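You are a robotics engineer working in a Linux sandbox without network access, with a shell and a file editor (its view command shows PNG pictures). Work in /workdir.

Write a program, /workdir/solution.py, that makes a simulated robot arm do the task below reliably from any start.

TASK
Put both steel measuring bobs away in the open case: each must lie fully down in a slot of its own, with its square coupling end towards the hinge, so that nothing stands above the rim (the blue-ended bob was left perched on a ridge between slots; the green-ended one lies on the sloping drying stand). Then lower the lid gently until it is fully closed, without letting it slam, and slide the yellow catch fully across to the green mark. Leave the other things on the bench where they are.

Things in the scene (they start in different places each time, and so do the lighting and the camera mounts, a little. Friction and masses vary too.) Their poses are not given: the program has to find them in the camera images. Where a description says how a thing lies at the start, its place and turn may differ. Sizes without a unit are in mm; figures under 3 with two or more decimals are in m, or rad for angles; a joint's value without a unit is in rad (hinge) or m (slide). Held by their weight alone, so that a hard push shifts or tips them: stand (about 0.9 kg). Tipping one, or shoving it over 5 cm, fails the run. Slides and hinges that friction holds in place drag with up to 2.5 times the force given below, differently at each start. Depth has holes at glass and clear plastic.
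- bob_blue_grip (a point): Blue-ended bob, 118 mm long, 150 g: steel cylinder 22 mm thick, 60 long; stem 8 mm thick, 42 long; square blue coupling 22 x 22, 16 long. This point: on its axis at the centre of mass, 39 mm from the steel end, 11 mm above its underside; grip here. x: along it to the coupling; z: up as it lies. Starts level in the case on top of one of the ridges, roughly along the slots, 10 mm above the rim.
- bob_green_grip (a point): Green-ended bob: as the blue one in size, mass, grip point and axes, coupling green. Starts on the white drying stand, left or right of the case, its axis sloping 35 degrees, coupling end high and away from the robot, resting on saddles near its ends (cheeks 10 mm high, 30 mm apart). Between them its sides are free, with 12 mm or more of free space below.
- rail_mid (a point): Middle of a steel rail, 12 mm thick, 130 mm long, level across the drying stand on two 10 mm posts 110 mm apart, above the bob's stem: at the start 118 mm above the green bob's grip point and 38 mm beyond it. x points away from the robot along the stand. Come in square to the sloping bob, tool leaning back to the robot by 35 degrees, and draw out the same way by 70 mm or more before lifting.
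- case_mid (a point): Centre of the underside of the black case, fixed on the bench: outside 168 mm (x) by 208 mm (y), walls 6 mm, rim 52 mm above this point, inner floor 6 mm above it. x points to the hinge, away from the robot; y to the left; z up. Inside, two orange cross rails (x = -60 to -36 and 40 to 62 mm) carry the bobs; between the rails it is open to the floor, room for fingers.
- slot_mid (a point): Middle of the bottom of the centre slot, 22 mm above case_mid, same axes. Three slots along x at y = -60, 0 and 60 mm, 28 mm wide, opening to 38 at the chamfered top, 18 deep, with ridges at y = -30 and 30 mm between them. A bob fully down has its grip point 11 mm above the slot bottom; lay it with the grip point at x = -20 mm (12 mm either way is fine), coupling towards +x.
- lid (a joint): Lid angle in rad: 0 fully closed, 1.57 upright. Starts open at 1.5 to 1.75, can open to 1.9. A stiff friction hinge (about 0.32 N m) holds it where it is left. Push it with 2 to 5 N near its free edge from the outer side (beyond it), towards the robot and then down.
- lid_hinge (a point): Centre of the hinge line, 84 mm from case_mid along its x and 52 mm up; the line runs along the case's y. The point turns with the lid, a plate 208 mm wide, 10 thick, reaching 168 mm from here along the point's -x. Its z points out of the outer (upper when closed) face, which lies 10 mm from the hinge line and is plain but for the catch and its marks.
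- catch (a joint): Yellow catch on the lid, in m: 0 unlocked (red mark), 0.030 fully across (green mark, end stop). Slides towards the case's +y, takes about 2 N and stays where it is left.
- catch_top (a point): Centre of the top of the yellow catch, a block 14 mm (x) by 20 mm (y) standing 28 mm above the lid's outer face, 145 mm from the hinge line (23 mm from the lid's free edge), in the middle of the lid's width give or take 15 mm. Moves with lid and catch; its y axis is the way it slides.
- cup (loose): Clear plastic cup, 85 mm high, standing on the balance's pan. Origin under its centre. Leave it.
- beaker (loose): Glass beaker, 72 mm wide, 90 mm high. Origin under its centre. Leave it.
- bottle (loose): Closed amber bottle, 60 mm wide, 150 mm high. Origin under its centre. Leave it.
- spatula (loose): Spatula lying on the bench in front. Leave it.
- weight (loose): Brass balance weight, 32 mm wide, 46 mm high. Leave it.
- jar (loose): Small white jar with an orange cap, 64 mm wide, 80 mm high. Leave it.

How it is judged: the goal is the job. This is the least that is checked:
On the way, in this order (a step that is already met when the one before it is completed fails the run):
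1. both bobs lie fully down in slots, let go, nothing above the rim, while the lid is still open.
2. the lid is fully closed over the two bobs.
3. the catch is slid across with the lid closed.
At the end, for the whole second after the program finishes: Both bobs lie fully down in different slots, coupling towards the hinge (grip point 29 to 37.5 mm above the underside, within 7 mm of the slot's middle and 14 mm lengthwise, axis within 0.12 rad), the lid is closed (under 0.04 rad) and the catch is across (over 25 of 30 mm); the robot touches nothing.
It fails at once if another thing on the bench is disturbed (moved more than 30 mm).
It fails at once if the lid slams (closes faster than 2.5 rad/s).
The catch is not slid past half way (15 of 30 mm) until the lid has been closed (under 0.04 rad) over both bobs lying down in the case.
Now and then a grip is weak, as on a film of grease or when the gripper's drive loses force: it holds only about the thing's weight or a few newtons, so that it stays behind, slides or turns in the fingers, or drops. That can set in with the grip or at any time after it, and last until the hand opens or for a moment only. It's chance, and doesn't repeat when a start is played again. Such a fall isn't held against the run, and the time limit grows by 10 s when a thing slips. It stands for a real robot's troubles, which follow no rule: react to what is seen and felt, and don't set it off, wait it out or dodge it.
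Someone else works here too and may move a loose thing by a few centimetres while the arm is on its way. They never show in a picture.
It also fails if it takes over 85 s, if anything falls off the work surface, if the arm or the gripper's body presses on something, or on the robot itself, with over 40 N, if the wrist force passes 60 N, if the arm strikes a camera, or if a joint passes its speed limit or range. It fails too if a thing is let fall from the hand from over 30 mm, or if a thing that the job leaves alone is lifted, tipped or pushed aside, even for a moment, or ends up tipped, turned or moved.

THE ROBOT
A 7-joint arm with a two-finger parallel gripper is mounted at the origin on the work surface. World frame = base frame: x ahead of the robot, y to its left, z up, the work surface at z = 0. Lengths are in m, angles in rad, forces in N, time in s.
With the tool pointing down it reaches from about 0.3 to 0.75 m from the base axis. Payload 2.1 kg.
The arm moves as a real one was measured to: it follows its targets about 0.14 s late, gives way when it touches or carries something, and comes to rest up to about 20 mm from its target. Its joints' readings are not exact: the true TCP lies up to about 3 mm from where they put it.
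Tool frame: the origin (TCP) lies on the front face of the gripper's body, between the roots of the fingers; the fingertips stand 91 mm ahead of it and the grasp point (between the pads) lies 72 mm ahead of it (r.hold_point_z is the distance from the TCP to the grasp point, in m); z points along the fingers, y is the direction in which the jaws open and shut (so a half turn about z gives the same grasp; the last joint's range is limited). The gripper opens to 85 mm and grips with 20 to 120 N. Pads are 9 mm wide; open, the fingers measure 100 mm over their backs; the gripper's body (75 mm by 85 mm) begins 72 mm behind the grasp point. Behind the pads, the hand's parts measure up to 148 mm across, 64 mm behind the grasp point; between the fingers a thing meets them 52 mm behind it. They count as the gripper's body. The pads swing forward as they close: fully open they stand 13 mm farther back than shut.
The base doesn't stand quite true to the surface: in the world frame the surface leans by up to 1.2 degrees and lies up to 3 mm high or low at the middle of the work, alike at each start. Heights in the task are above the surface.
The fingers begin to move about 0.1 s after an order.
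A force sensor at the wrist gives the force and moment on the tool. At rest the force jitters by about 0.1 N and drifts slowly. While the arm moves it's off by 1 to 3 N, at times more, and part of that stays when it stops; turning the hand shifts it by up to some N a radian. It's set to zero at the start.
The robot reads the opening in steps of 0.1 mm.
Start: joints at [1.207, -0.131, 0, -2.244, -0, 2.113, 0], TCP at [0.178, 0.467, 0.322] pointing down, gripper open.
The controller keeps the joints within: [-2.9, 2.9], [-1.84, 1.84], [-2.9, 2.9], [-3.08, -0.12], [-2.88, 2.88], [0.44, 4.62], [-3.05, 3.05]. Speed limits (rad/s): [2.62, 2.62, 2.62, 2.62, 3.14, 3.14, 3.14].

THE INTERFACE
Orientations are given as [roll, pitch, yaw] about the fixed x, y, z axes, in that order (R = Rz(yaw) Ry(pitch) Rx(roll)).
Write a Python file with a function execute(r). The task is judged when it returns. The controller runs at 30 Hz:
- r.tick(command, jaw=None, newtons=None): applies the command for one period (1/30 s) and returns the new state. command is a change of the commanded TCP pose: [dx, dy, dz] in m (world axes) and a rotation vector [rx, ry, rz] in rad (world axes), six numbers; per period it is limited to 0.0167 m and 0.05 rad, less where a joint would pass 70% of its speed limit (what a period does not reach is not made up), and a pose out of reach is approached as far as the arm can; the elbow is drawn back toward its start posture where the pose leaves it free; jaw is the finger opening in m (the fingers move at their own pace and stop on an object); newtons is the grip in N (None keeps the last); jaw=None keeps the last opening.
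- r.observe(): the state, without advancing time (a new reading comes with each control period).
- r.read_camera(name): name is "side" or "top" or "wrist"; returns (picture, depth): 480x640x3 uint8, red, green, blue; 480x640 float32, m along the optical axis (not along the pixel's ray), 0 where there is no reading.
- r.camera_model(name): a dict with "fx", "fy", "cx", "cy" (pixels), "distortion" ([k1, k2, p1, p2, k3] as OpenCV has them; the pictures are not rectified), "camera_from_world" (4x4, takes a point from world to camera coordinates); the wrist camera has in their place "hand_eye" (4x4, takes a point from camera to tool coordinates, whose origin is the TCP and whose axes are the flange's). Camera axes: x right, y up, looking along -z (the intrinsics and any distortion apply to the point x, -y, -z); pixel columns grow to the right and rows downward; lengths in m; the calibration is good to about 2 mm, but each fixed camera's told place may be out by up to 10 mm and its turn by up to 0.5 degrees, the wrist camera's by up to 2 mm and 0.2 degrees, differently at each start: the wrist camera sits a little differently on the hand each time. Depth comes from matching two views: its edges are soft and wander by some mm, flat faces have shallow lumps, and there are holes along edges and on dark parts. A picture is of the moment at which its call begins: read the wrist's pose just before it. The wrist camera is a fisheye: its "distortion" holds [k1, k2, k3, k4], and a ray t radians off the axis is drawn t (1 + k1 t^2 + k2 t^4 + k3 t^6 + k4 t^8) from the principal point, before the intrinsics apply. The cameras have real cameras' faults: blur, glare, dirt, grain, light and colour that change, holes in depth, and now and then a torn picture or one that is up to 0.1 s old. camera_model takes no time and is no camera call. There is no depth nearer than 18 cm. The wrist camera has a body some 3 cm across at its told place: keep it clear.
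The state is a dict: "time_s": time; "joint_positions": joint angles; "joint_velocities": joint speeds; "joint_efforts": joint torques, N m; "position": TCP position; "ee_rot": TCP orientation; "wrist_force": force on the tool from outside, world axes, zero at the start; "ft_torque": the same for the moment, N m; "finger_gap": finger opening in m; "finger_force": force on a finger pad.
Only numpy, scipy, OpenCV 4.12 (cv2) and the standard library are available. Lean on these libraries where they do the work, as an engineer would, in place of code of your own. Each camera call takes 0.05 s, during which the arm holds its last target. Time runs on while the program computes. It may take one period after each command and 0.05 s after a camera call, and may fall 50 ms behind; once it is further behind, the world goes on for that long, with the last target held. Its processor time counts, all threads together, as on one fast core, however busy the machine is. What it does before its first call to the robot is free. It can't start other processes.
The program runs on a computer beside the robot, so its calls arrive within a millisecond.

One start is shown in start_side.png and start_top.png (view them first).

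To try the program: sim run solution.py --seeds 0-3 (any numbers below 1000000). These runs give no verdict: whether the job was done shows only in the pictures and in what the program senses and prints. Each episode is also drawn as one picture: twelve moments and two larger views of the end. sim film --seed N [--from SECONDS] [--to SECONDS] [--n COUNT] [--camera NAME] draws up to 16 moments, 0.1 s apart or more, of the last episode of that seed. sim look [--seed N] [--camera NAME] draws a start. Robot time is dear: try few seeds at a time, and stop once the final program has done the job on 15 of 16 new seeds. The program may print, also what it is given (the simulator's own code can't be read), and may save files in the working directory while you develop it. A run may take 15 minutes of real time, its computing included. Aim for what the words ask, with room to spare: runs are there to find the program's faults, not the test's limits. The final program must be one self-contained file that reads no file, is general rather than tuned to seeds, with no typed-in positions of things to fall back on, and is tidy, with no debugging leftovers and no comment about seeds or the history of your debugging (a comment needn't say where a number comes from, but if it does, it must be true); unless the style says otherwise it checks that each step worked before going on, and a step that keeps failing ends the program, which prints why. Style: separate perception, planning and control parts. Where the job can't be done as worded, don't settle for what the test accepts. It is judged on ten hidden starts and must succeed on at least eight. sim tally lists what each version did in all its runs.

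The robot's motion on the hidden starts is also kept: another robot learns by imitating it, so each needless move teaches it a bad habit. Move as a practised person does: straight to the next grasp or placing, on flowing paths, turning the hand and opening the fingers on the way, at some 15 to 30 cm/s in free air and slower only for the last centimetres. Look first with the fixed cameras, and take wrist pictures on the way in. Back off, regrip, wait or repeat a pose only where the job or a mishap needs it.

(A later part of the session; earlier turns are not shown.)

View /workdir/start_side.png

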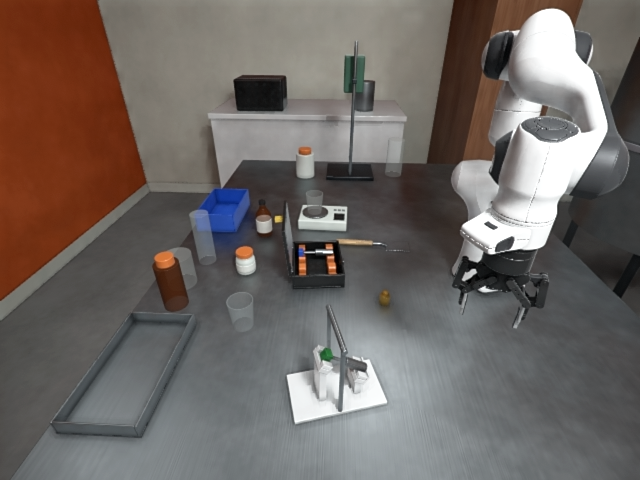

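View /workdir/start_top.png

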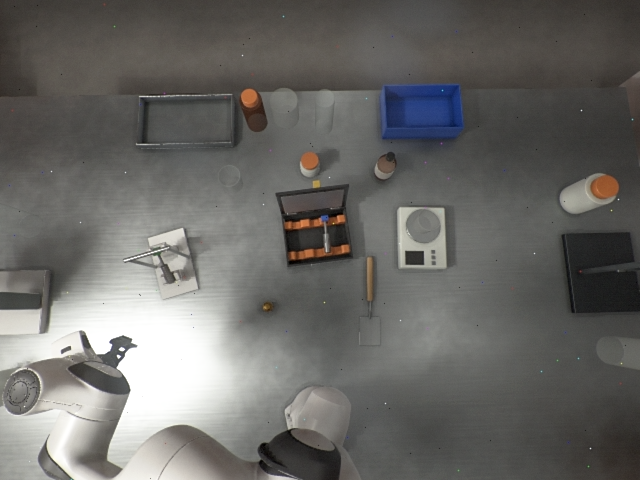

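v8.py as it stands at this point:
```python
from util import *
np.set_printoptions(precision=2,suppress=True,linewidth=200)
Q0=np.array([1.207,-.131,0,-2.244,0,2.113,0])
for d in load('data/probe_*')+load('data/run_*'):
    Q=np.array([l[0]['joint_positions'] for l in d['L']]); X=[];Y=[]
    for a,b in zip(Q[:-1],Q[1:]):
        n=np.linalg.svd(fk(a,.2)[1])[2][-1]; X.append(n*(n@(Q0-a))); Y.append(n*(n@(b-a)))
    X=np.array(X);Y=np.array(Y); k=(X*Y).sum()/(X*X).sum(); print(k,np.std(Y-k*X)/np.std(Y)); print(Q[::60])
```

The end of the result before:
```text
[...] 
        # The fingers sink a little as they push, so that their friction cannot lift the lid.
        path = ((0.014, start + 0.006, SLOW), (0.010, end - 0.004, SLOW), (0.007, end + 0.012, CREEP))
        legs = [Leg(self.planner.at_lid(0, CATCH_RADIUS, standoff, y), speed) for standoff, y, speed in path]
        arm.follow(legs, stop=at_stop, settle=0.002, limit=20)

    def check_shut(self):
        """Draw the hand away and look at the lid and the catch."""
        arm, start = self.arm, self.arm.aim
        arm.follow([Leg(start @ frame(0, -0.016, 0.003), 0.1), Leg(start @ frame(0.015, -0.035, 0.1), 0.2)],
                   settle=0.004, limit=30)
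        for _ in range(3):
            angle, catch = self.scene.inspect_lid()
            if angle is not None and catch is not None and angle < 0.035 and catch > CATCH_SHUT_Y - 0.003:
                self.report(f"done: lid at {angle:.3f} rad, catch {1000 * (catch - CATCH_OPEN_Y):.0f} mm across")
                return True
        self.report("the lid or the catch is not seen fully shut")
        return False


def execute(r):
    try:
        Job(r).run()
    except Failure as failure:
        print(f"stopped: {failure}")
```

```bash
cd /workdir; python - <<'E'
import pickle,glob,numpy as np,solution as S
for f in sorted(glob.glob('data/run_*'))[1:]:
    d=pickle.load(open(f,'rb')); L=d['L']; P=S.inward(d['case'],np.array([l[1][:3] for l in L])); g=np.array([l[0]['finger_gap'] for l in L]); F=np.array([l[0]['wrist_force'] for l in L])
    k=np.flatnonzero((g<.002)&(np.arange(len(L))>len(L)-200)); i=k[P[k,2].argmin()]; j=i+P[i:,1].argmax()
    held=(g>.015)&(g<.023)&(abs(P[:,0])<.05)&(abs(P[:,1])<.07)
    print(f[9:],'standing %.1f x %.1f'%((P[i,2]-.078)*1e3,P[i,0]*1e3+61),'| catch y %.1f z %.1f x %.1f'%(P[j,1]*1e3,P[j,2]*1e3-78,P[j,0]*1e3+61),'Fz min %.1f'%F[i+15:j+10,2].min(),'| seat %.1f'%(P[held,2].min()*1e3-33))
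E
sed -n 345,640p solution.py
```

```text
19928567.pkl standing -1.3 x -1.9 | catch y -1.8 z 11.5 x 0.2 Fz min -2.4 | seat -1.1
19928626.pkl standing -0.6 x -3.3 | catch y -1.9 z 9.8 x 2.0 Fz min -6.3 | seat 0.5
19930156.pkl standing -3.4 x -4.4 | catch y -1.8 z 11.2 x 0.8 Fz min -3.0 | seat -0.5
19930643.pkl standing -0.1 x -1.5 | catch y -1.8 z 14.5 x -1.7 Fz min -3.6 | seat 0.3
20179578.pkl standing -2.6 x -3.7 | catch y -3.1 z 10.3 x 2.7 Fz min -6.1 | seat 1.0
20180529.pkl standing -2.3 x -4.9 | catch y -1.8 z 11.7 x -0.1 Fz min -4.8 | seat 1.0
20184587.pkl standing -2.2 x -2.5 | catch y -0.8 z 10.7 x 1.7 Fz min -3.5 | seat -2.1
20185095.pkl standing -3.4 x -2.8 | catch y -2.6 z 13.0 x -3.3 Fz min -4.9 | seat 0.2
20309609.pkl standing -1.0 x -5.0 | catch y -2.9 z 11.8 x -0.5 Fz min -5.0 | seat 0.2
20309915.pkl standing -2.0 x -3.1 | catch y -3.0 z 14.8 x -2.1 Fz min -3.1 | seat 1.1
20313247.pkl standing -3.4 x -3.6 | catch y -2.0 z 12.8 x -0.4 Fz min -4.2 | seat -0.3
20368410.pkl standing -1.0 x -2.3 | catch y -0.5 z 11.4 x 1.8 Fz min -2.8 | seat 0.0
20774456.pkl standing -2.4 x -2.5 | catch y -1.7 z 11.8 x 1.2 Fz min -1.9 | seat 0.9
20783011.pkl standing -2.7 x -3.8 | catch y -2.0 z 12.1 x 1.7 Fz min -2.5 | seat 0.3
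20791528.pkl standing -3.6 x -1.5 | catch y -0.3 z 13.0 x -1.1 Fz min -0.9 | seat -0.9
20797256.pkl standing -2.7 x -1.6 | catch y -2.0 z 12.7 x -0.4 Fz min -2.7 | seat 1.0
21116739.pkl standing -2.5 x -1.5 | catch y -2.1 z 12.7 x -0.4 Fz min -2.9 | seat 0.8
21231809.pkl standing -3.5 x -1.2 | catch y -2.6 z 13.1 x -0.8 Fz min -1.6 | seat 0.6
21242779.pkl standing -2.5 x -3.4 | catch y -1.6 z 13.1 x -1.4 Fz min -2.1 | seat 0.4
21258273.pkl standing -2.2 x -2.4 | catch y -0.9 z 13.0 x -1.0 Fz min -2.7 | seat 0.4
21263477.pkl standing -2.3 x -4.3 | catch y -1.9 z 12.9 x -1.2 Fz min -1.9 | seat 0.6
        return None
    coarse, pose = sample(thinned(nearby, 0.004), 250), guess
    for candidates in (search, BOB_LENGTHWISE):
        pose = best_match(BOB, coarse, pose @ candidates, 0.006)[0]
        points = sample(nearby[BOB(inward(pose, nearby)) < 0.012], 600)
        if len(points) < 25:
            return None
        scales = np.maximum([0.006] * 4 + [0.003] * 3, 1.5 * noise)
        pose = without_roll(align(BOB, points, pose, FREE, scales))

    def on_cylinder(candidate):
        """Where along it the points on the cylinder lie, and their share of those near it."""
        local = inward(candidate, points)
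        gaps = BOB(local)[local[:, 0] < SHOULDER]
        along = local[local[:, 0] < SHOULDER, 0][np.abs(gaps) < 1.6 * noise]
        return along, len(along) / max(1, (gaps < 0.008).sum())

    along, share = on_cylinder(pose)
    if share < 0.6 or (np.histogram(along, 10, (STEEL_END, SHOULDER))[0] >= 3).sum() < 6:
        return None
    # With the shoulder hidden by the fingers, only the steel end fixes the bob lengthwise.
    bare = np.percentile(along, 1) - STEEL_END
    if bare > 0.004 and on_cylinder(pose @ frame(bare))[1] > share - 0.03:
        pose = pose @ frame(bare)
    turned = without_roll(pose @ frame(STEEL_END + SHOULDER, yaw=np.pi))
    ahead, behind = (((BOB(local) < 0.004) & (local[:, 0] > SHOULDER + 0.01)).sum()
                     for local in (inward(pose, nearby), inward(turned, nearby)))
    return turned if behind > 3 * ahead + 30 else pose


def tall_things(points):
    """A pose for each bar as high as the lid's edge or the rail, with y along the bar."""
    points = points[(points[:, 2] > 0.17) & (points[:, 2] < 0.235)]
    cells = np.floor((points[:, :2] + 1) / 0.025).astype(int)
    grid = np.zeros((80, 80), bool)
    grid[tuple(cells.T)] = True
    labels = ndimage.label(grid, np.ones((3, 3)))[0][tuple(cells.T)]
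    poses = []
    for label in np.flatnonzero(np.bincount(labels) >= 12):
        bar = points[labels == label, :2]
        across = np.linalg.svd(bar - bar.mean(0), full_matrices=False)[2][1]
        across = across * np.sign(across @ bar.mean(0))
        poses.append(frame(*bar.mean(0), yaw=np.arctan2(across[1], across[0])))
    return poses


def lid_angle(points, case):
    """Angle of the lid from points on its inner face (open) or outer face (shut), or None."""
    x, y, z = inward(case @ HINGE, points).T
    radius, angle = np.hypot(x, z), np.arctan2(z, -x)
    on_lid = (np.abs(y) < 0.09) & (radius > 0.07) & (radius < 0.16) & (angle > 0)
    if on_lid.sum() < 60:
        return None
    return float(np.median(angle[on_lid]))


class Estimate:
    """A pose from a stream of pictures. It is steady while recent ones agree, so that a
    single stale or torn picture is outvoted and a thing that was moved is followed."""

    def __init__(self, pose):
        self.pose, self.steady, self.recent, self.misses = pose, False, deque(maxlen=2), 0

    def miss(self):
        self.misses += 1
        self.steady &= self.misses < 2

    def add(self, pose):
        self.misses = 0
        agreeing = [change for change in (difference(old, pose) for old in self.recent)
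                    if np.linalg.norm(change[:3]) < 0.0035 and np.linalg.norm(change[3:]) < 0.08]
        if agreeing:
            self.pose = without_roll(displaced(pose, sum(agreeing) / (len(agreeing) + 1)))
        elif not self.steady:
            self.pose = pose
        self.steady = bool(agreeing)
        self.recent.append(pose)


class Scene:
    """What is known of the bench, and the ways of finding it out."""

    def __init__(self, robot):
        self.wrist, self.top, self.side = (Camera(robot, name) for name in ("wrist", "top", "side"))
        slopes, points = zip(*(camera.bench(camera.capture()) for camera in (self.wrist, self.top, self.side)))
        self.bench_from_world = levelling(np.mean(slopes, axis=0), points[0], np.zeros(3))
        self.wrist.correction = self.bench_from_world
        self.floor = 0.0                # the bench's height where the wrist camera last looked
        self.case = self.stand = self.lid = self.clutter = self.surveyed_case = None
        self.bobs = {}

    def survey(self, hand):
        """Find the case, the lid, the stand and both bobs with the fixed cameras."""
        clouds = []
        for camera, count in ((self.top, 2), (self.side, 1)):
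            shots = [camera.capture() for _ in range(count)]
            camera.correction = self.bench_from_world
            camera.level(shots[0])
            views = [camera.view(shot) for shot in shots]
            points = np.vstack([cloud(view) for view in views])
            points = points[(points[:, 2] > 0.006) & (points[:, 2] < 0.24)]
            off_hand = np.hypot(*(points[:, :2] - hand[:2, 3]).T) > 0.11
            clouds.append((views[0], points[within_reach(points) & off_hand]))
        (top_view, above), (_, aside) = clouds

        fits = [fit_fixture(CASE, above, bar @ frame(x=-0.095), self.top.noise, CASE_SEARCH)
                for bar in tall_things(above)]
        case, support = max(fits, key=lambda fit: fit[1], default=(None, 0))
        if support < 250:
            raise Failure("the case was not found")
        self.case, self.surveyed_case, self.lid = Estimate(case), case, lid_angle(above, case)
        if self.lid is None or self.lid < 1.2:
            raise Failure("the lid is not seen standing open")

        shift = case[:3, 3] - fit_fixture(CASE, aside, case, self.side.noise, CASE_SEARCH)[0][:3, 3]
        self.side.correction = frame(*shift) @ self.side.correction
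        both = np.vstack([above, aside + shift])
        both = both[np.abs(inward(case, both)[:, 1]) > 0.13]
        fits = [fit_fixture(STAND, both, bar @ frame(x=-0.038), self.top.noise, STAND_SEARCH)
                for bar in tall_things(both)]
        stand, support = max(fits, key=lambda fit: fit[1], default=(None, 0))
        if support < 100:
            raise Failure("the drying stand was not found")
        self.stand = Estimate(stand)

        self.bobs["green"] = Estimate(stand @ BOB_ON_STAND)
        blue = self.search_bob(top_view, "blue")
        self.bobs["blue"] = Estimate(case @ BOB_ON_RIDGES[0] if blue is None else blue)
        others = thinned(above[above[:, 2] > 0.012], 0.008)
        others = others[~STAND.covers(inward(stand, others))
                        & (np.abs(inward(case, others)[:, :2] - [0.02, 0]) > [0.13, 0.125]).any(1)]
        self.clutter = cKDTree(others[cKDTree(others).query_ball_point(others, 0.012, return_length=True) > 3])

    def fixture_distance(self, points, case=None, stand=None):
        """Distance from points to the nearest of bench, case, lid and stand."""
        case = self.case.pose if case is None else case
        stand = self.stand.pose if stand is None else stand
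        on_lid = np.moveaxis(inward(case @ HINGE @ frame(pitch=self.lid), points), -1, 0)
        lid = box(on_lid, (-LID_LENGTH, 0), (-LID_HALF_WIDTH, LID_HALF_WIDTH), (0, LID_THICKNESS))
        return union(CASE(inward(case, points)), STAND(inward(stand, points)), lid, points[..., 2] - self.floor)

    def other_bob(self, colour):
        return next(bob.pose for name, bob in self.bobs.items() if name != colour)

    def loose_points(self, view, near, colour, case=None, stand=None):
        """Points near a pose that may belong to this bob, being on nothing else that is known."""
        points = around(cloud(view), near, 0.15)
        low = points[np.abs(points[:, 2]) < 0.007, 2]
        if len(low) > 200:
            self.floor = np.median(low)
        points = points[points[:, 2] > self.floor + 2.5 * view.noise]
        known = np.minimum(self.fixture_distance(points, case, stand), BOB(inward(self.other_bob(colour), points)))
        return points[known > 2.2 * view.noise]

    def search_bob(self, view, colour, case=None, stand=None):
        """Look for a bob anywhere in a view, starting from the colour of its coupling."""
        for patch in colour_patches(view, colour):
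            points = view.points[patch & (view.depth > 0)]
            if len(points) < 3:
                continue
            face = np.median(points, axis=0)
            size = np.median(np.linalg.norm(points - face, axis=1))
            if size > 0.02 or face[2] > 0.16 or not within_reach(face):
                continue
            sight = (face - view.eye) / np.linalg.norm(face - view.eye)
            centre = frame(*(face + 0.8 * BOB_RADIUS * sight))
            loose = self.loose_points(view, centre, colour, case, stand)
            pose = fit_bob(loose, centre, view.noise, BOB_ABOUT_COUPLING)
            if pose is not None:
                return pose
        return None

    def find_bob(self, colour):
        """Look for a bob that is not where it was thought to be, with every camera."""
        for camera in (self.wrist, self.top, self.wrist, self.side, self.top):
            view = camera.view()
            if not camera.on_wrist:
                shift = self.case.pose[:3, 3] - self.surveyed_case[:3, 3]
                view = view._replace(points=view.points + shift, eye=view.eye + shift)
            pose = self.search_bob(view, colour)
            if pose is not None:
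                self.bobs[colour] = Estimate(pose)
                return True
        return False

    def track_fixture(self, estimate, shape, search, points):
        """Refine the case or the stand from a wrist picture; returns its pose there, or None."""
        for offsets_to_try in (None, search) if estimate.steady else (search,):
            pose, support = fit_fixture(shape, points, estimate.pose, self.wrist.noise, offsets_to_try, UPRIGHT)
            if support > 300:
                break
        if support < 150:
            return None
        estimate.add(pose)
        return pose

    def track_case(self, points):
        return self.track_fixture(self.case, CASE, CASE_SEARCH, points)

    def track_stand(self, points):
        return self.track_fixture(self.stand, STAND, STAND_SEARCH, points)

    def track_bobs(self, *colours):
        """Refine bobs from a new wrist picture. Gives each one's pose in the case's frame, or None."""
        view = self.wrist.view()
        points, focus = cloud(view), self.bobs[colours[0]].pose
        case = self.track_case(points) if distance(focus, self.case.pose) < 0.2 else None
        stand = self.track_stand(points) if distance(focus, self.stand.pose) < 0.2 else None
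        found = []
        for colour in colours:
            bob = self.bobs[colour]
            guesses = [bob.pose]
            if colour == "green" and stand is not None:
                guesses.insert(0, stand @ BOB_ON_STAND)
            if colour == "blue" and case is not None:
                guesses += [case @ ridge for ridge in BOB_ON_RIDGES]
            for guess in guesses:
                pose = fit_bob(self.loose_points(view, guess, colour, case, stand), guess, view.noise)
                if pose is not None:
                    break
            else:
                pose = self.search_bob(view, colour, case, stand)
            if pose is None:
                bob.miss()
                found.append(None)
            else:
                bob.add(pose)
                found.append(inverse(self.case.pose if case is None else case) @ pose)
        return found

    def slide_in_hand(self, view, held):
        """How far the bob has slid along its axis from the pose `held`, or None. It is too near
        the wrist camera to have depth, so its steel end shows as the edge of a hole."""
        eye, rays = inward(held, view.eye), view.rays @ held[:3, :3]
        with np.errstate(divide="ignore", invalid="ignore"):
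            hits = eye + rays * ((-0.8 * BOB_RADIUS - eye[2]) / rays[..., 2:])
        strip = (np.abs(hits[..., 1]) < 0.004) & (hits[..., 0] > -0.085) & (hits[..., 0] < 0)
        order = np.argsort(hits[strip, 0])
        along, near = hits[strip, 0][order], view.depth[strip][order] < 0.185
        edge = np.cumsum(np.where(near, -1, 1)).argmax()
        if edge < 30 or near[:edge].mean() > 0.2 or not near[edge:].any():
            return None
        slide = along[edge] - STEEL_END
        return slide if slide < 0.02 else None

    def inspect_lid(self):
        """The shut lid's angle and the catch's y from a wrist picture, or None for either."""
        view, case = self.wrist.view(), self.case.pose
        angle = lid_angle(cloud(view), case @ frame(z=LID_THICKNESS))
        eye = inward(case, view.eye)
        height = HINGE[2, 3] + LID_THICKNESS + CATCH_HEIGHT / 2
        for patch in colour_patches(view, "yellow"):
            rays = view.rays[patch] @ case[:3, :3]
            x, y, _ = (eye + rays * ((height - eye[2]) / rays[:, 2:])).mean(0)
            if abs(x - HINGE[0, 3] + CATCH_RADIUS) < 0.02 and abs(y) < 0.03 and len(rays) > 60:
                return angle, y
        return angle, None


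# =============================================================================
# Planning
# =============================================================================

FAST, BRISK, SLOW, CREEP = 0.27, 0.16, 0.07, 0.03       # m/s
HOVER = 0.14                # where the straight approach to a bob begins
LAST_LOOK = 0.04            # nearer than this the wrist camera has no depth on a bob
LEAN = 0.04                 # keeps the lug on the wrist away from the open lid
RELEASE_GAP = 0.040
COLUMN_RADIUS = 0.14        # kept free around the robot's own base
LEAST_REACH = 0.22          # from shoulder to wrist, short of the elbow's limit
MAX_TWIST = 2.8             # of the hand against the arm's plane, within the last joint's range

# A straight move to a goal (a pose, or a function giving one), slowing to its arrival speed.
Leg = namedtuple("Leg", "goal speed arrival", defaults=[np.inf])
Grasp = namedtuple("Grasp", "along rise lean roll gap")
GRASPS = sorted(
    (Grasp(*values) for values in product(
        (0, 0.008, -0.01, 0.016, -0.022), (0, 0.004, 0.008), (LEAN, -0.08, -0.2, 0.35, -0.4, 0.6),
        (0, 0.25, -0.25, 0.5, -0.5), (0.052, 0.036))),
    key=lambda g: (60 * abs(g.along) + 40 * g.rise + 1.5 * abs(g.lean - LEAN) + 2 * abs(g.roll) - 10 * g.gap))


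def hand_spheres(gap):
    """Rows of x, y, z, radius that cover the hand and the wrist, in the hand frame."""
    side = gap * 500
    finger = [(0, side + 4, z, 4.5) for z in range(-11, 20, 6)]
    finger += [(0, side + 6, z, 8) for z in range(26, 60, 10)]
    finger += [(0, side + 14, 68, 16), (0, 52, 88, 20), (0, 52, 108, 20)]
    wrist = [(0, 0, 92, 26), (-81, 21, 157, 22), (62, -38, 196, 19), (50, -50, 196, 19), (38, -62, 196, 19)]
    wrist += [(0, 0, z, 46) for z in range(140, 330, 30)]
    return np.array(finger + [(x, -y, z, r) for x, y, z, r in finger] + wrist) / 1000


def seat(slot):
    return frame(SEAT_X, slot, SEAT_Z)
```

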